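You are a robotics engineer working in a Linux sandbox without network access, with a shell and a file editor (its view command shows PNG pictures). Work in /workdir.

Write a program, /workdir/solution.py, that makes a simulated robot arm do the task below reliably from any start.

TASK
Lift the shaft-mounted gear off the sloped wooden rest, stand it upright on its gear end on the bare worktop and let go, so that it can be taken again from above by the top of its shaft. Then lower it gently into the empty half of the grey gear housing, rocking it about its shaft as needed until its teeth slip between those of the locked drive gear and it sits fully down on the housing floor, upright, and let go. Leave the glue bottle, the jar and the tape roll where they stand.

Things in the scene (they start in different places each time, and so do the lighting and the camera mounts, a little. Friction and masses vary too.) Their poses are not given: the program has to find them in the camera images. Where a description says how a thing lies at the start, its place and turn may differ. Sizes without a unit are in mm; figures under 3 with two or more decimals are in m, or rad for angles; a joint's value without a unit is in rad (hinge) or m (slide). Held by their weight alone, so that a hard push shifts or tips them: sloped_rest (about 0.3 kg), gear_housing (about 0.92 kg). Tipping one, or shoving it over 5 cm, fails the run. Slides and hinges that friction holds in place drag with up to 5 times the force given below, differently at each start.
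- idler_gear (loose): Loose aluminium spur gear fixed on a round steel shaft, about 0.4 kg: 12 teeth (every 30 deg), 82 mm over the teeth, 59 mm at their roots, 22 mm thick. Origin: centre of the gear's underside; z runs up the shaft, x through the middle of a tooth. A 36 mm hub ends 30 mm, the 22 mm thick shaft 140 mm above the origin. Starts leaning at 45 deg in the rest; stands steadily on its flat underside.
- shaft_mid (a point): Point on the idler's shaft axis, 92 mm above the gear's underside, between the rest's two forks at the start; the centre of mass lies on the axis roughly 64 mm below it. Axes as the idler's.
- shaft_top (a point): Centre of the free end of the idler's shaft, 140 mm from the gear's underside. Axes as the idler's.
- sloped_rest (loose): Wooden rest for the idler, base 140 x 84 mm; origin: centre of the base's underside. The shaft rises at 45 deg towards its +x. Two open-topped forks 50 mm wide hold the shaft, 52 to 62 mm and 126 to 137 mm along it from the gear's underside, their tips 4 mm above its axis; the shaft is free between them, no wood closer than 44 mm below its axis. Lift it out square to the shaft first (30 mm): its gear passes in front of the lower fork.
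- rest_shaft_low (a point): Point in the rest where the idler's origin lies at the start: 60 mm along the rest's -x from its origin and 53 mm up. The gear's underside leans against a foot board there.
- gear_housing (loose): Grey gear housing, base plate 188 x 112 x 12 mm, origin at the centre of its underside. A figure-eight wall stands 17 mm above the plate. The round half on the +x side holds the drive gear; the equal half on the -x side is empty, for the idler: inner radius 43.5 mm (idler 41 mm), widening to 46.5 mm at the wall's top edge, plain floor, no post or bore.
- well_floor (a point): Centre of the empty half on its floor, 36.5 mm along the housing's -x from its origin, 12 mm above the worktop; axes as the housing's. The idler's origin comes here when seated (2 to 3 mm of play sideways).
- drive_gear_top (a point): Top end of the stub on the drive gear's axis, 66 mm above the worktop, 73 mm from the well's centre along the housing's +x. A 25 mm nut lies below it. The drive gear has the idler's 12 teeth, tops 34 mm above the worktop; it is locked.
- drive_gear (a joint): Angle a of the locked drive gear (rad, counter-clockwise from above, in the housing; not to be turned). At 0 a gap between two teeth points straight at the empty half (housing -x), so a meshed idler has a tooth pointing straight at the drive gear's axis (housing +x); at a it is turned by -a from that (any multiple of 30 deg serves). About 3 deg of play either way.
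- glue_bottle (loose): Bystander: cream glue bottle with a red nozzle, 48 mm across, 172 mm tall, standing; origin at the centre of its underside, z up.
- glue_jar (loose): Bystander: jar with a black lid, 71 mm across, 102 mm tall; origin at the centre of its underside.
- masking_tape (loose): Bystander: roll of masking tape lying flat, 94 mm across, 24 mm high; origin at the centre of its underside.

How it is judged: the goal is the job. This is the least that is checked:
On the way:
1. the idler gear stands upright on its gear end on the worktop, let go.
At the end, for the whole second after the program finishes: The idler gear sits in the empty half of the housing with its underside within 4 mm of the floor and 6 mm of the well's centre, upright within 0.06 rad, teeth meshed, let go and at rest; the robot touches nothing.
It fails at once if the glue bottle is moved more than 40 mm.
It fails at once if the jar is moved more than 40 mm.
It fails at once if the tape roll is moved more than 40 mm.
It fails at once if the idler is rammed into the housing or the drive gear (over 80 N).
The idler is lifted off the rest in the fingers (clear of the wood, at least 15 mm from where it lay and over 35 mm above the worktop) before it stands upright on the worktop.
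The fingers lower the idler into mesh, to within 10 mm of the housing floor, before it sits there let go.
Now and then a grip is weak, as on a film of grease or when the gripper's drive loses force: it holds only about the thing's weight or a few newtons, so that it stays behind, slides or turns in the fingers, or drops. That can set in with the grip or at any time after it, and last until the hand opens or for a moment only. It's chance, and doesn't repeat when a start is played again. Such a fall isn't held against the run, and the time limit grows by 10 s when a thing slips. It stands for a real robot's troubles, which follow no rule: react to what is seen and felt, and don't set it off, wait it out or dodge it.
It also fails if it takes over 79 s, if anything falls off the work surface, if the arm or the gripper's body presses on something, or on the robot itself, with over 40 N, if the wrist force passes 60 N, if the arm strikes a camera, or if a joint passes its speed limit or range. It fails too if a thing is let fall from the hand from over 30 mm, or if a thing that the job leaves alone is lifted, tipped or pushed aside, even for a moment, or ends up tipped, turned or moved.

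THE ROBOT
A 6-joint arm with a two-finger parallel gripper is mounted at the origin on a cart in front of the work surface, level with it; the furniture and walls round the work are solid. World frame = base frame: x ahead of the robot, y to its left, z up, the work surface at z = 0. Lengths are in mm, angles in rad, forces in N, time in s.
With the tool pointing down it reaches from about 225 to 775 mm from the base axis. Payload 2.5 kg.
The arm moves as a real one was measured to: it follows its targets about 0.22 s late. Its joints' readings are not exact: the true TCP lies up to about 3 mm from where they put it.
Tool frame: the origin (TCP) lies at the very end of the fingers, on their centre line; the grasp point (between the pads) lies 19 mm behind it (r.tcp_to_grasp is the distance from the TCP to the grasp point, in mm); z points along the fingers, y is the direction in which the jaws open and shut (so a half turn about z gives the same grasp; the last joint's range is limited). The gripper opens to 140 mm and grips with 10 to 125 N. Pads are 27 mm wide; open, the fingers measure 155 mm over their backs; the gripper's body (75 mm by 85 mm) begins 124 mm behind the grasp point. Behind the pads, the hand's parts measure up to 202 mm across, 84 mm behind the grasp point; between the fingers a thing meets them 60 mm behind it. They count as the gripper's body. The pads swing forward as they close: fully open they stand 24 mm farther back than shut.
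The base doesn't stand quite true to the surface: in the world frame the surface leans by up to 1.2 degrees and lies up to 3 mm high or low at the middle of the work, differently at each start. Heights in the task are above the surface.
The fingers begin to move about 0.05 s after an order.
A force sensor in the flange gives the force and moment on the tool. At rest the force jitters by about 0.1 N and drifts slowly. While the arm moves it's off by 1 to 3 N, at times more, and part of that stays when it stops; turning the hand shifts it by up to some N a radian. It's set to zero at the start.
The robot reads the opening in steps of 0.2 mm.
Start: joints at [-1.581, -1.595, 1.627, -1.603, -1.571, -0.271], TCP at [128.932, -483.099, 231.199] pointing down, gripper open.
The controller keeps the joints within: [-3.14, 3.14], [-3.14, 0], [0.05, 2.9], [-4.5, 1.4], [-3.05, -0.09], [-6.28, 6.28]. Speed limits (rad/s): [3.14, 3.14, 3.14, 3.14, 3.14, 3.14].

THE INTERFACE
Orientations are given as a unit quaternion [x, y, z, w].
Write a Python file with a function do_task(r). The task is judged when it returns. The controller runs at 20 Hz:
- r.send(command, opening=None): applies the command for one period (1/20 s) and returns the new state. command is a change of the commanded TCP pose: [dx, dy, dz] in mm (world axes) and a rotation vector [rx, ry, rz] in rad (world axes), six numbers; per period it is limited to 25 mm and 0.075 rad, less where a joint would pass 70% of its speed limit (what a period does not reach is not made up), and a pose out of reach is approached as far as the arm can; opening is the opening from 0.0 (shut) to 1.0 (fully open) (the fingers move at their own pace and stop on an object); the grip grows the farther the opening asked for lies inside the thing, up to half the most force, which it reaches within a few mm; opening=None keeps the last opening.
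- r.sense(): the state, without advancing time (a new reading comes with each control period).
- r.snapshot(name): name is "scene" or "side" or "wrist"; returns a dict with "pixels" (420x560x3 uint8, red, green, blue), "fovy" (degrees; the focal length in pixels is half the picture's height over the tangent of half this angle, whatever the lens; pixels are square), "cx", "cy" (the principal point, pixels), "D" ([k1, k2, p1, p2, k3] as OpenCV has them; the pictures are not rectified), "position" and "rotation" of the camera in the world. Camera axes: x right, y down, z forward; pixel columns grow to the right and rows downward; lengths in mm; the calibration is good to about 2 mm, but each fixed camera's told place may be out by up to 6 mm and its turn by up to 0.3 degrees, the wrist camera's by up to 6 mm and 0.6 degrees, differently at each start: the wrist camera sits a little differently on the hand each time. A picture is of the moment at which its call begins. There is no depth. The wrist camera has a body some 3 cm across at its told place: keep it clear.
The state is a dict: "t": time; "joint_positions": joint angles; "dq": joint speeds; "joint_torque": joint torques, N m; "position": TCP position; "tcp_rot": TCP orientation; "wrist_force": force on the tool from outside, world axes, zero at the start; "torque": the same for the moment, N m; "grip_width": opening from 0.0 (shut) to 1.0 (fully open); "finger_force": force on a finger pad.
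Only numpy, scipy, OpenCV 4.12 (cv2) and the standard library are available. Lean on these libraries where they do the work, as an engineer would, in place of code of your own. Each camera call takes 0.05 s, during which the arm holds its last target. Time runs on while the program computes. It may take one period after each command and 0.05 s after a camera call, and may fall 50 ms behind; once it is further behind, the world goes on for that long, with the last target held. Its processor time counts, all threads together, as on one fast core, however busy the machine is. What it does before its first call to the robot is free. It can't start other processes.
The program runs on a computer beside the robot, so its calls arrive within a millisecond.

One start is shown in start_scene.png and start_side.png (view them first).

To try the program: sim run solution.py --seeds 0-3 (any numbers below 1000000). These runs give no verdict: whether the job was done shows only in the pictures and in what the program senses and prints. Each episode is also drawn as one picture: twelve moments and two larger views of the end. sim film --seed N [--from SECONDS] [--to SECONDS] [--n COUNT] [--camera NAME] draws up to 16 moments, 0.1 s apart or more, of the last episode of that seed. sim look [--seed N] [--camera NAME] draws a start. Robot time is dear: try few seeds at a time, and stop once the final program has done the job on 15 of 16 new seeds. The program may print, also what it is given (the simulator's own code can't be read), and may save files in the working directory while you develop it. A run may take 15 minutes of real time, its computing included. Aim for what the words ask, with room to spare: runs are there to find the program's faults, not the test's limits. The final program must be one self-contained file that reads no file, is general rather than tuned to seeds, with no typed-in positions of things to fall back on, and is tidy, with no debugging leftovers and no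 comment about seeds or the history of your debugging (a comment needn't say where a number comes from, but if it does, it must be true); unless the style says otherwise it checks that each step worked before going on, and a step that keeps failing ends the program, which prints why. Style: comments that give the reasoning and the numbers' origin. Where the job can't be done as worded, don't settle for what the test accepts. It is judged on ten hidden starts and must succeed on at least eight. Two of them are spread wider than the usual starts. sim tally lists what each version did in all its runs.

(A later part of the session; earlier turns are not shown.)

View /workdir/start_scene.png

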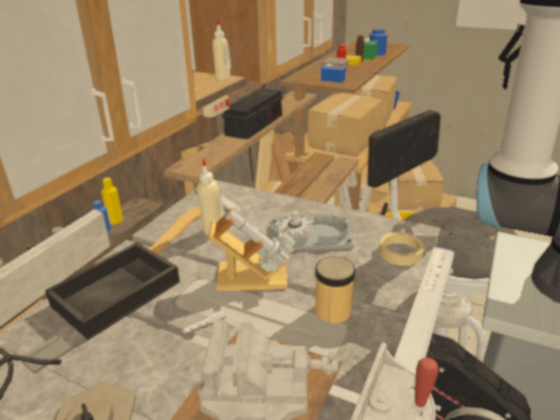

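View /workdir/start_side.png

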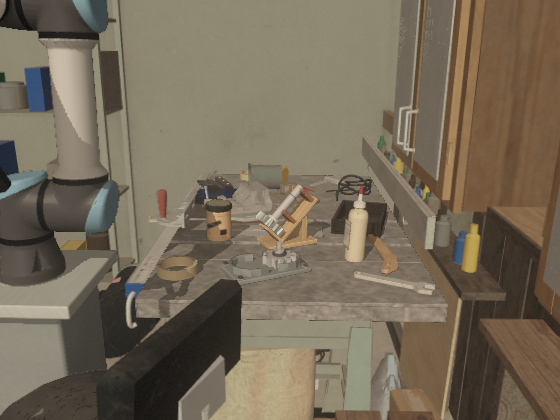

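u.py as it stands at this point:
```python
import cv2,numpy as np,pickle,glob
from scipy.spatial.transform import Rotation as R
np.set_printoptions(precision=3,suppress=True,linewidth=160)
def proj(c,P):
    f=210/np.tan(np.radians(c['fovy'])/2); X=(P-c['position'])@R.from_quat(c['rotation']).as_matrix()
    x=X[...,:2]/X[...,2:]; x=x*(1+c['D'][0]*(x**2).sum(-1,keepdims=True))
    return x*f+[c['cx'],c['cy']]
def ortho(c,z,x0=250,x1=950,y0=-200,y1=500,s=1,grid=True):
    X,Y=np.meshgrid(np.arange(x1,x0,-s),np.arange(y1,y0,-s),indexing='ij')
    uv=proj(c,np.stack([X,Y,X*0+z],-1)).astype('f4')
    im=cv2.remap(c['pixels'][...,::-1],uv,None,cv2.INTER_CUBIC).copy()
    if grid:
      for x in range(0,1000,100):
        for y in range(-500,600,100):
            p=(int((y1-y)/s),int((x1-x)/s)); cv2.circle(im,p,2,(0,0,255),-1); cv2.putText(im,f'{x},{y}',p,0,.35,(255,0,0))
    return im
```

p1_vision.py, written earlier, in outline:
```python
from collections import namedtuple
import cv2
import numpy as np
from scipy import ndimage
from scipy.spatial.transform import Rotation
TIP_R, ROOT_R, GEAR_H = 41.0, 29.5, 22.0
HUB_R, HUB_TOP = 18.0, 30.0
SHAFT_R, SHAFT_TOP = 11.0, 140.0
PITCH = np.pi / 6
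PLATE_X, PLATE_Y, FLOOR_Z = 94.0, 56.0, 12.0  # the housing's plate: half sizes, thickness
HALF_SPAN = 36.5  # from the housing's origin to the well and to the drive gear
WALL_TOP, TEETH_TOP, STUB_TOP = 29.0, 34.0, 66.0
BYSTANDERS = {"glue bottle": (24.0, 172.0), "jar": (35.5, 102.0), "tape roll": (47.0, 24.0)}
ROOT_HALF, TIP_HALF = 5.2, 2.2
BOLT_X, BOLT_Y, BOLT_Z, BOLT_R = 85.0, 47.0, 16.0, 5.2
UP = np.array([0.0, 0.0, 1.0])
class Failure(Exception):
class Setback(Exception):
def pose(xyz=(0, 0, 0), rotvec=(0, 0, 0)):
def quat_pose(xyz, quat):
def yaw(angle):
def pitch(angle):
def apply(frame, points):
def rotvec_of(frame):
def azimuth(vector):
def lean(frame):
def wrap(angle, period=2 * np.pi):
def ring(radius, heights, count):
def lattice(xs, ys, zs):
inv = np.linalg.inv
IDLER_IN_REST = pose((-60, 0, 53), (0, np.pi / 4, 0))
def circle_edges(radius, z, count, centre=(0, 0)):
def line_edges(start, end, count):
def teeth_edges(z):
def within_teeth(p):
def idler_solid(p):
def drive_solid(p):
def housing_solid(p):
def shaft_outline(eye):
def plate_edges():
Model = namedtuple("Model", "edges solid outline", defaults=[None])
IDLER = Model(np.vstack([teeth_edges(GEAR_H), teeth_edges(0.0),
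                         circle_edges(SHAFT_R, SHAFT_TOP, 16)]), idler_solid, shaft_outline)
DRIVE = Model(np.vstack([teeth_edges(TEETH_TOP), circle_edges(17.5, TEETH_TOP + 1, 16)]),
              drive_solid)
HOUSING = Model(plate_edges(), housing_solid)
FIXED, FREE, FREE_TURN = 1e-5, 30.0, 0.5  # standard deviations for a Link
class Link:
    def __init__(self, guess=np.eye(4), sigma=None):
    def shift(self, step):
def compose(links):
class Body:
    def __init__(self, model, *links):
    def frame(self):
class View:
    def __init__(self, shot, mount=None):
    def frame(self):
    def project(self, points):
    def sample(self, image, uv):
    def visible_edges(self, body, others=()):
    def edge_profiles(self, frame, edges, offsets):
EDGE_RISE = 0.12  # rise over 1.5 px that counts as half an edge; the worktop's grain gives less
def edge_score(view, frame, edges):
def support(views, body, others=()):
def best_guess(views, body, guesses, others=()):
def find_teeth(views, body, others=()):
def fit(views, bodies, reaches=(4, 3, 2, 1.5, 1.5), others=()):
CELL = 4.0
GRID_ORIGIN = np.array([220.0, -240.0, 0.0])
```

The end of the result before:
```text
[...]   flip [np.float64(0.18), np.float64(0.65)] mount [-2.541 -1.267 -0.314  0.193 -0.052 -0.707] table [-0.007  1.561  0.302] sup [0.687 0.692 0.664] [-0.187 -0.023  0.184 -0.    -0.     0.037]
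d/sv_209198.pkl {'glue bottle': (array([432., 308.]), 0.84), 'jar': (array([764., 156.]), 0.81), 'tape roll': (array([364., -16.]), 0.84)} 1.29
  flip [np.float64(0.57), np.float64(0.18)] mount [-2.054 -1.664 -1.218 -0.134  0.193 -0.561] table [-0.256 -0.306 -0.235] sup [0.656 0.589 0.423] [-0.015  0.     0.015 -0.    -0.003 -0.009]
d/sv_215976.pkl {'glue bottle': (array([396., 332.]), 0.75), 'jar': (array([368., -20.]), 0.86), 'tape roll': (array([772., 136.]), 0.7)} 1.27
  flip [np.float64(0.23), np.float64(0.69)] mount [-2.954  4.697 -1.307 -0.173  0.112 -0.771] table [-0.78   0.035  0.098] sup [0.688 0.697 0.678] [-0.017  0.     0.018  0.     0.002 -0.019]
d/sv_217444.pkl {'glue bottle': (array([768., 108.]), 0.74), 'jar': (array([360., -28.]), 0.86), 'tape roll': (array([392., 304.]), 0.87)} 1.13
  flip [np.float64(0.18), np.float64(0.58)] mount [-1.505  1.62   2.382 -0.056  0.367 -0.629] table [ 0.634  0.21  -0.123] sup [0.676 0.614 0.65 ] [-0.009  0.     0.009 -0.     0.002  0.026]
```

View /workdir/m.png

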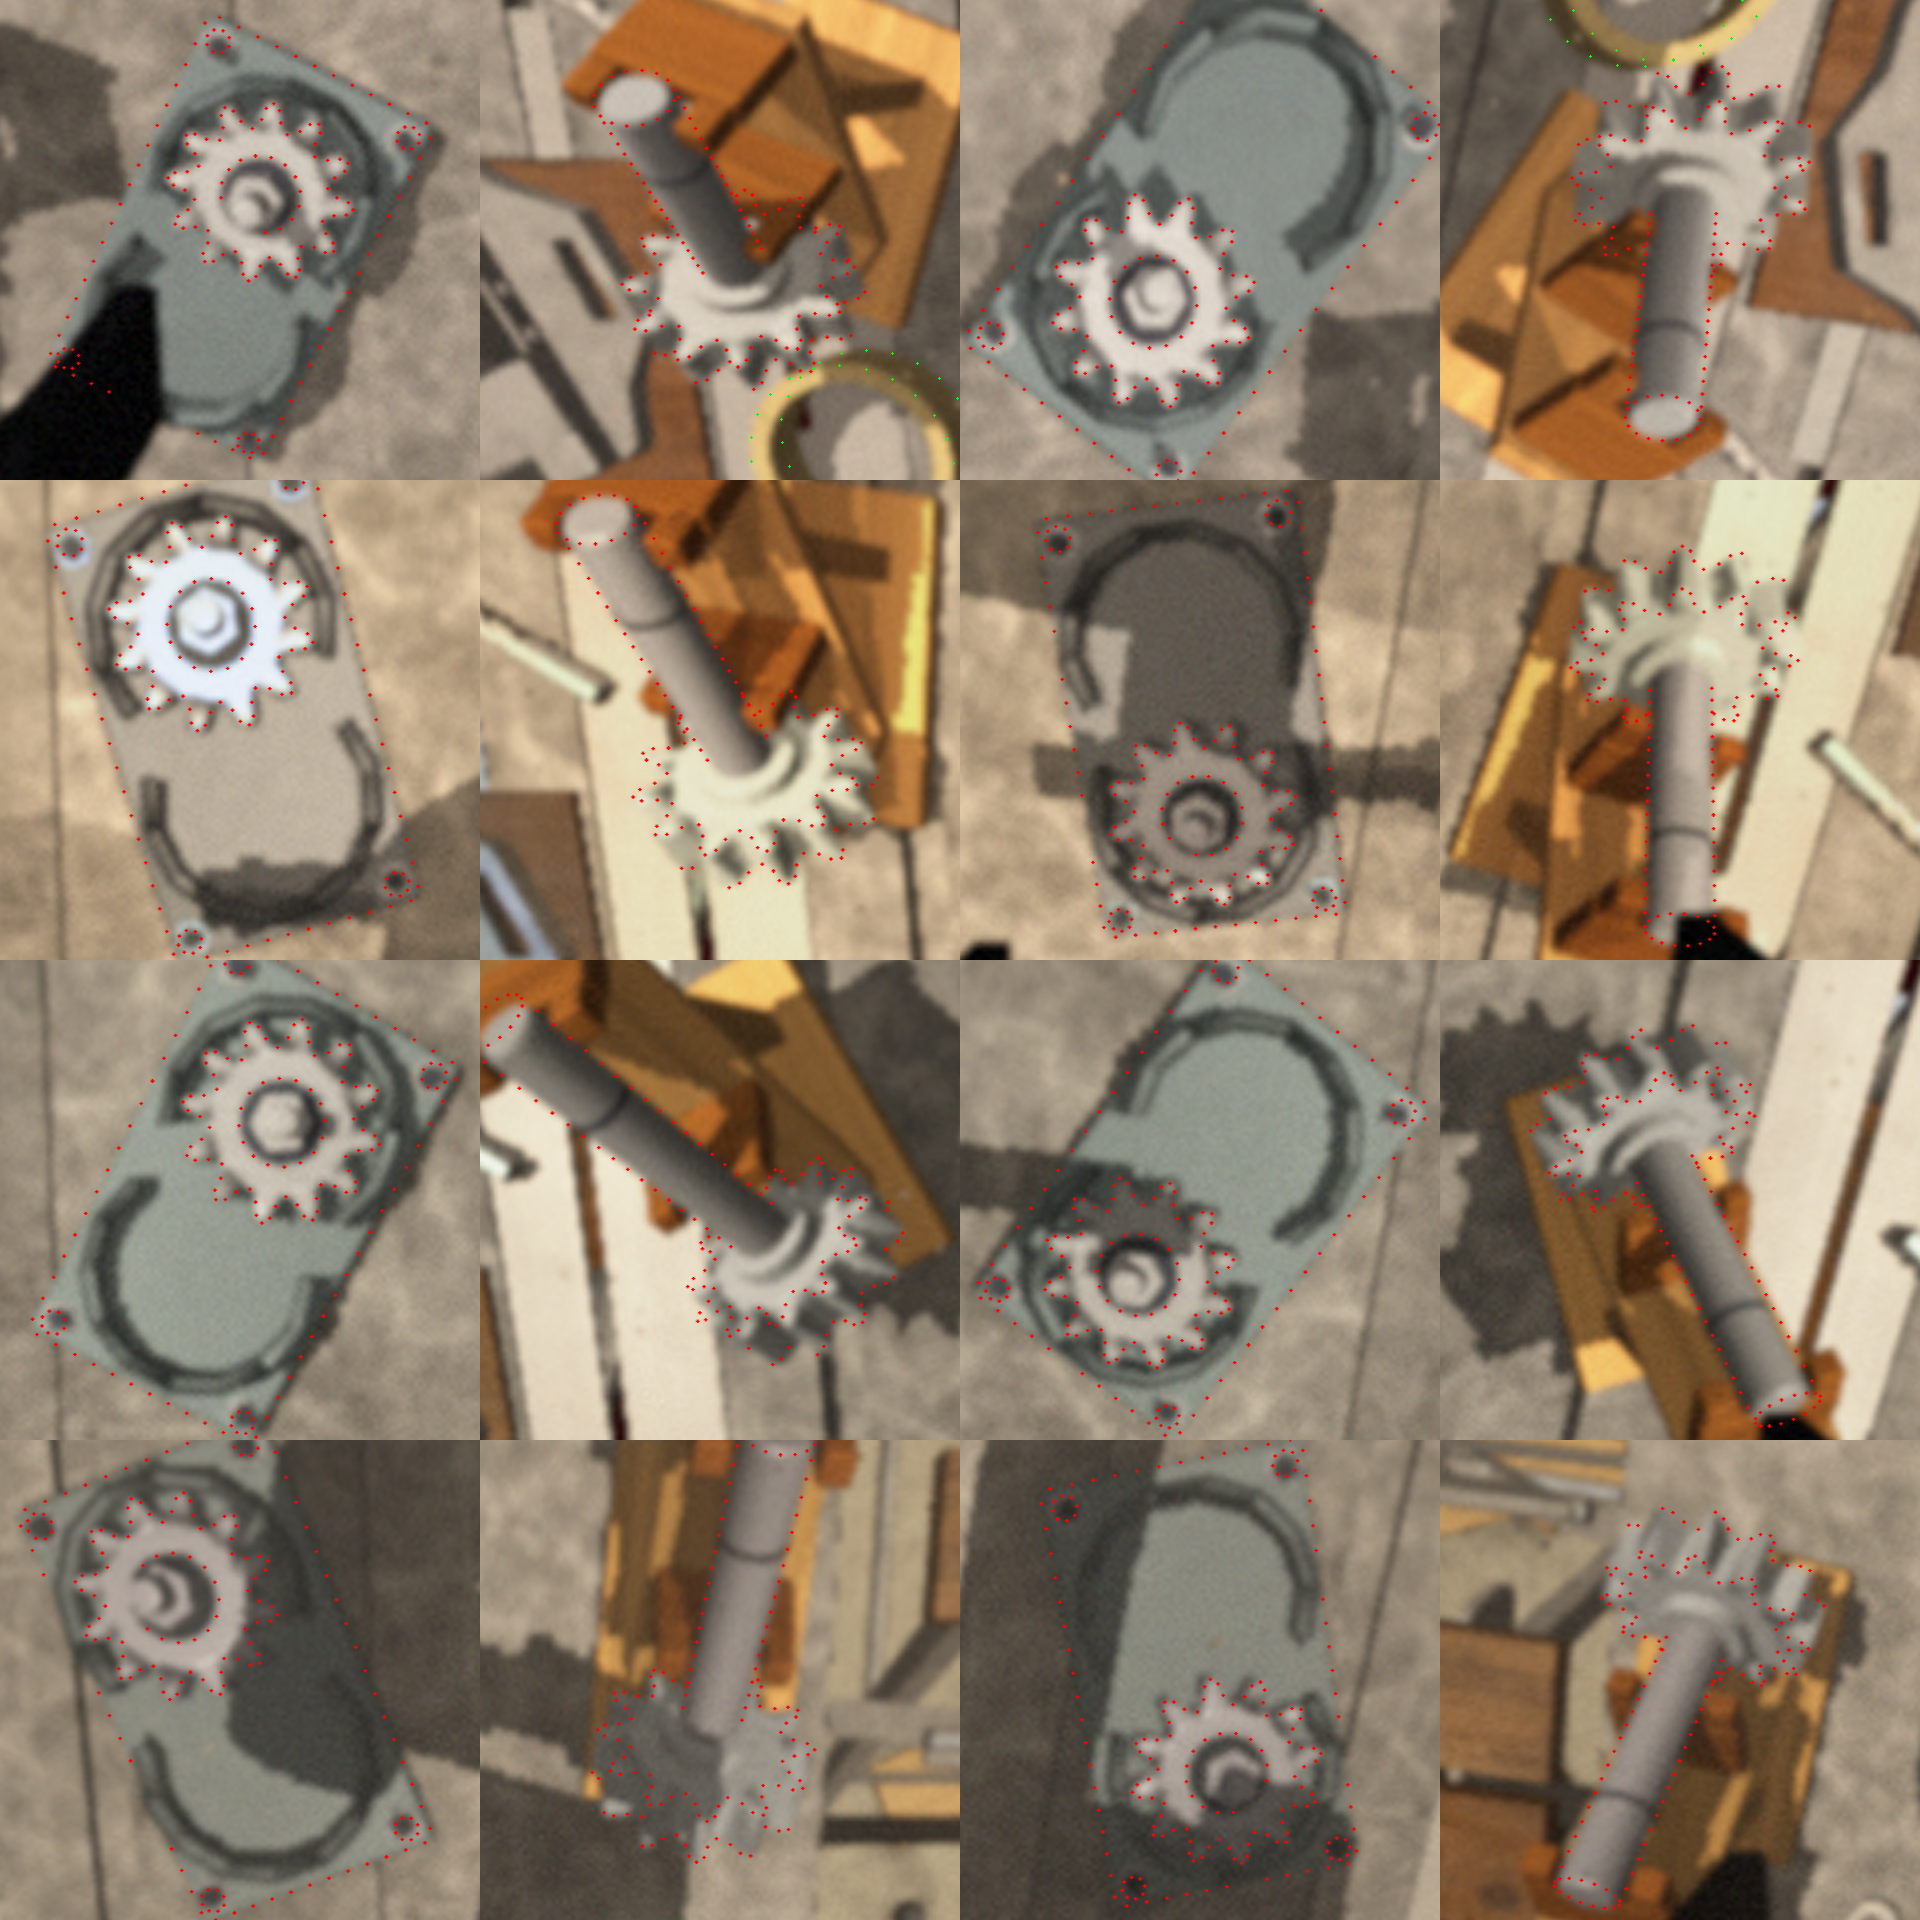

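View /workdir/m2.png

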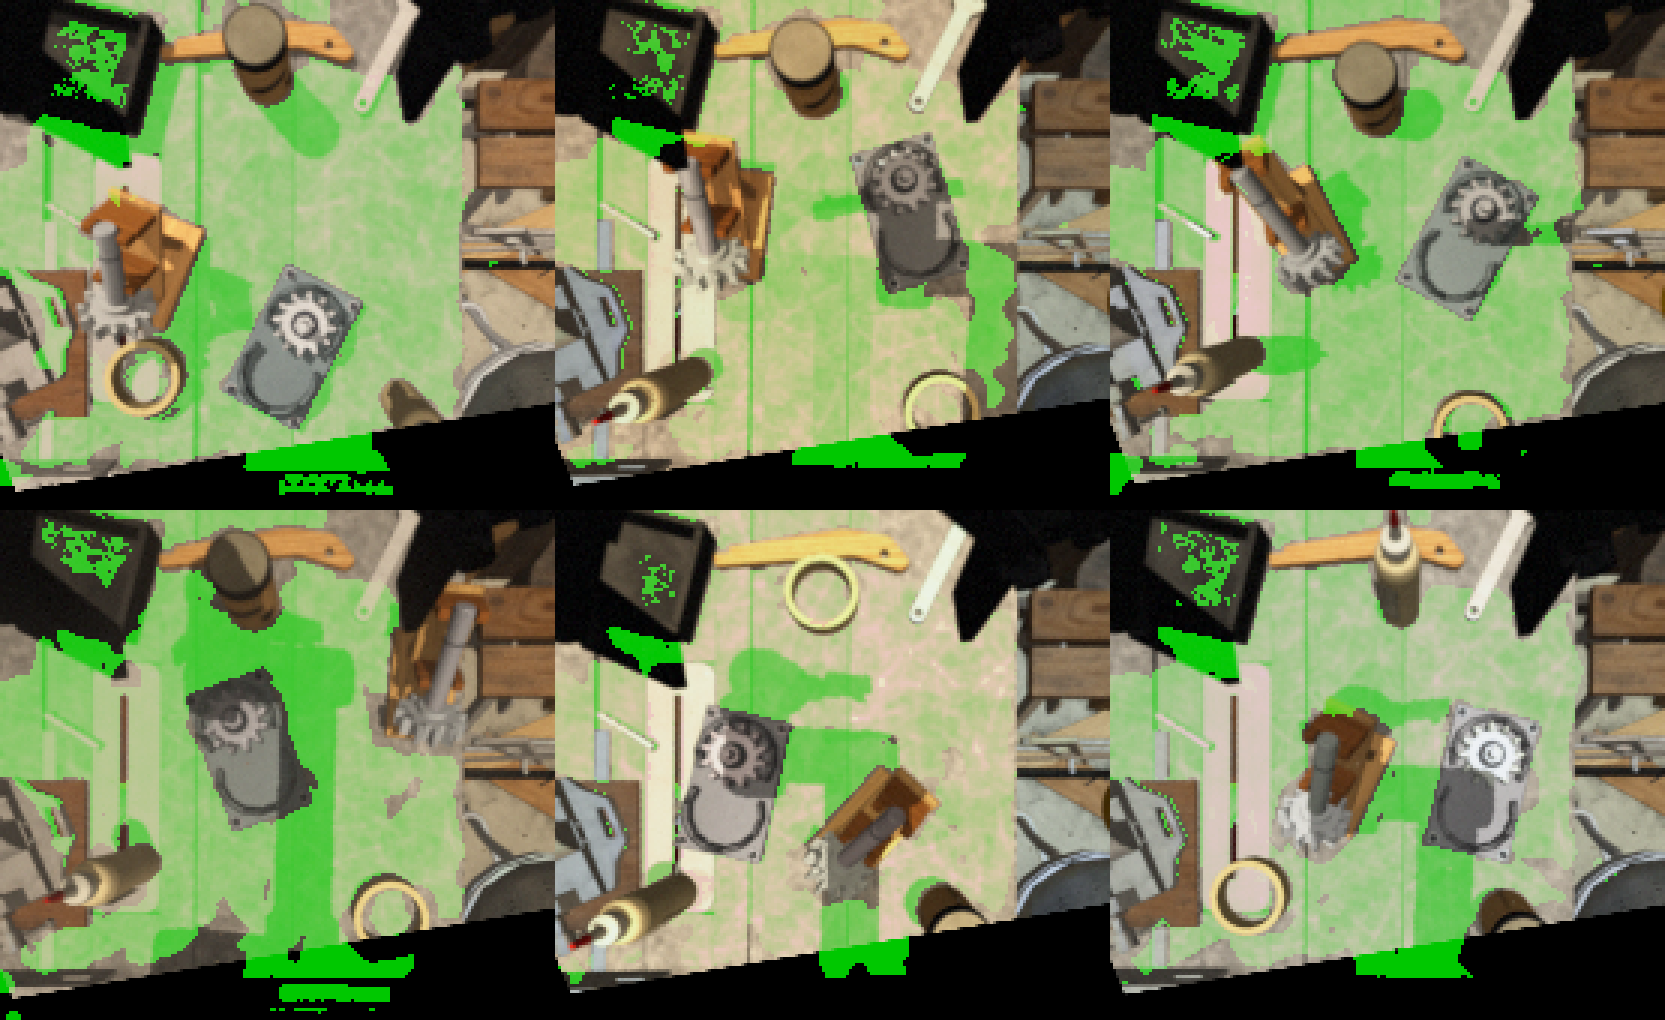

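```bash
cd /workdir; cat > t5.py <<'E'
from u import *
import p1_vision as S,time,viz
from p1_vision import *
out,_=pickle.load(open('d/sv_198138.pkl','rb'))
for c in out[2:]:
    s=c['state'];Rt=R.from_quat(s['tcp_rot']);print(Rt.inv().apply(c['position']-s['position']),(Rt.inv()*R.from_quat(c['rotation'])).as_rotvec(),s['dq'])
out,_=pickle.load(open('d/close.pkl','rb'))
for sel in ([0,1,2,3,4,5,6,7,8,9],[0,1,8,9],[0,1,2,3,5]):
    mount=Link(sigma=[3.5]*3+[.006]*3)
    W=[View(out[i],mount) for i in sel]
    vol=Volume(W,np.eye(4))
    rest,sr=find_rest(vol);pl,sp=find_plate(vol)
    tab=[Link(pose((550,100,0)),[FIXED,FIXED,2,.012,.012,FIXED]),Link(pose((-550,-100,0)))]
    PL=[FREE,FREE,FIXED,FIXED,FIXED,FREE_TURN]
    H=Link(pl,PL); hb=Body(HOUSING,*tab,H)
    G=Body(IDLER,*tab,Link(rest,PL),Link(IDLER_IN_REST,[.5,.5,.5,.01,.01,FREE_TURN]))
    fit(W,[hb,G],(8,6,5,4,3))
    d=Body(DRIVE,*tab,H,Link(pose((HALF_SPAN,0,0)),[FIXED]*5+[FREE_TURN]));find_teeth(W,d)
    find_teeth(W,G)
    fit(W,[hb,d,G],(3,2,2,1.5,1.5,1.5))
    print('mount',mount.offset*[1,1,1,57,57,57],'table',tab[0].offset[2:5]*[1,57,57],'sup',np.array([support(W,b) for b in (hb,d,G)]),G.links[-1].offset)
    print(hb.frame[:3,3],np.degrees([azimuth(hb.frame[:,0]),azimuth(d.frame[:,0])]),G.frame[:3,3],G.frame[:3,2])
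    for v in W: print('   ',v.links[-1].offset*[1,1,1,57,57,57])
    if len(sel)>6: cv2.imwrite('m.png',viz.grid([viz.draw(S,W[i],out[i],[hb,d,G],apply(b.frame,np.array([0,0,60*(b is G)])),half=80,scale=4) for i,b in ((4,G),(5,G),(6,G),(7,G),(8,G),(2,d))],3))
E
python3 t5.py
```

View /workdir/m.png

```text
[  79.418  -12.758 -224.816] [-0.187 -0.187  1.563] [ 0.053  0.04  -0.048  0.009  0.    -0.006]
[  79.418  -12.765 -224.816] [-0.187 -0.187  1.563] [ 0.035  0.031 -0.04   0.009  0.001  0.141]
[  79.416  -12.761 -224.813] [-0.187 -0.187  1.563] [-0.019  0.005 -0.006  0.001  0.     0.078]
mount [-4.632 -2.577 -1.264  0.067  0.609 -0.525] table [2.22  0.453 0.365] sup [0.679 0.649 0.593] [ 0.     0.001  0.001 -0.     0.002 -0.001]
[505.424 139.028   2.816] [5.4  4.52] [428.283 -10.794  55.555] [0.698 0.098 0.709]
    [ 0.578  0.192  0.302 -0.026  0.077  0.017]
    [-0.261 -0.058 -0.29   0.01  -0.027 -0.016]
    [-0.669  0.091 -0.123 -0.007 -0.046 -0.011]
    [-0.234 -0.262 -0.236  0.029 -0.029 -0.002]
    [ 0.469 -0.339 -0.023  0.043  0.048 -0.   ]
    [ 0.261  0.025  0.129 -0.007  0.03  -0.   ]
    [ 0.022  0.09  -0.322 -0.008  0.005 -0.007]
    [-0.374  0.108  0.26  -0.017 -0.037  0.002]
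    [-0.279 -0.055  0.253  0.004 -0.04   0.   ]
    [ 0.393  0.156  0.028 -0.019  0.036  0.004]
mount [-3.972 -3.107  0.93   0.042  0.541 -0.47 ] table [0.544 0.282 0.242] sup [0.689 0.705 0.579] [ 0.096  0.001 -0.097 -0.    -0.     0.004]
[505.507 139.095   0.926] [5.32  4.458] [428.185 -10.578  53.499] [0.698 0.097 0.709]
    [ 0.395  0.195  0.277 -0.026  0.063  0.014]
    [-0.437 -0.217 -0.307  0.025 -0.042 -0.021]
    [-0.355 -0.149  0.133  0.014 -0.035 -0.004]
    [ 0.315  0.107 -0.083 -0.011  0.03  -0.002]
mount [-0.151 -0.264  1.095  0.002  0.852 -0.4  ] table [ 0.37  -0.022  0.305] sup [0.697 0.679 0.602] [-0.117 -0.001  0.12  -0.    -0.005 -0.012]
[502.208 132.38    0.613] [5.318 4.484] [424.816 -17.048  54.492] [0.7   0.1   0.707]
    [ 0.365  0.282  0.22  -0.032  0.054  0.01 ]
    [-0.268 -0.14  -0.189  0.016 -0.027 -0.015]
    [-0.249  0.098  0.081 -0.006 -0.017 -0.004]
    [-0.208 -0.329 -0.197  0.035 -0.024 -0.004]
    [ 0.357  0.083  0.108 -0.013  0.038  0.002]
```

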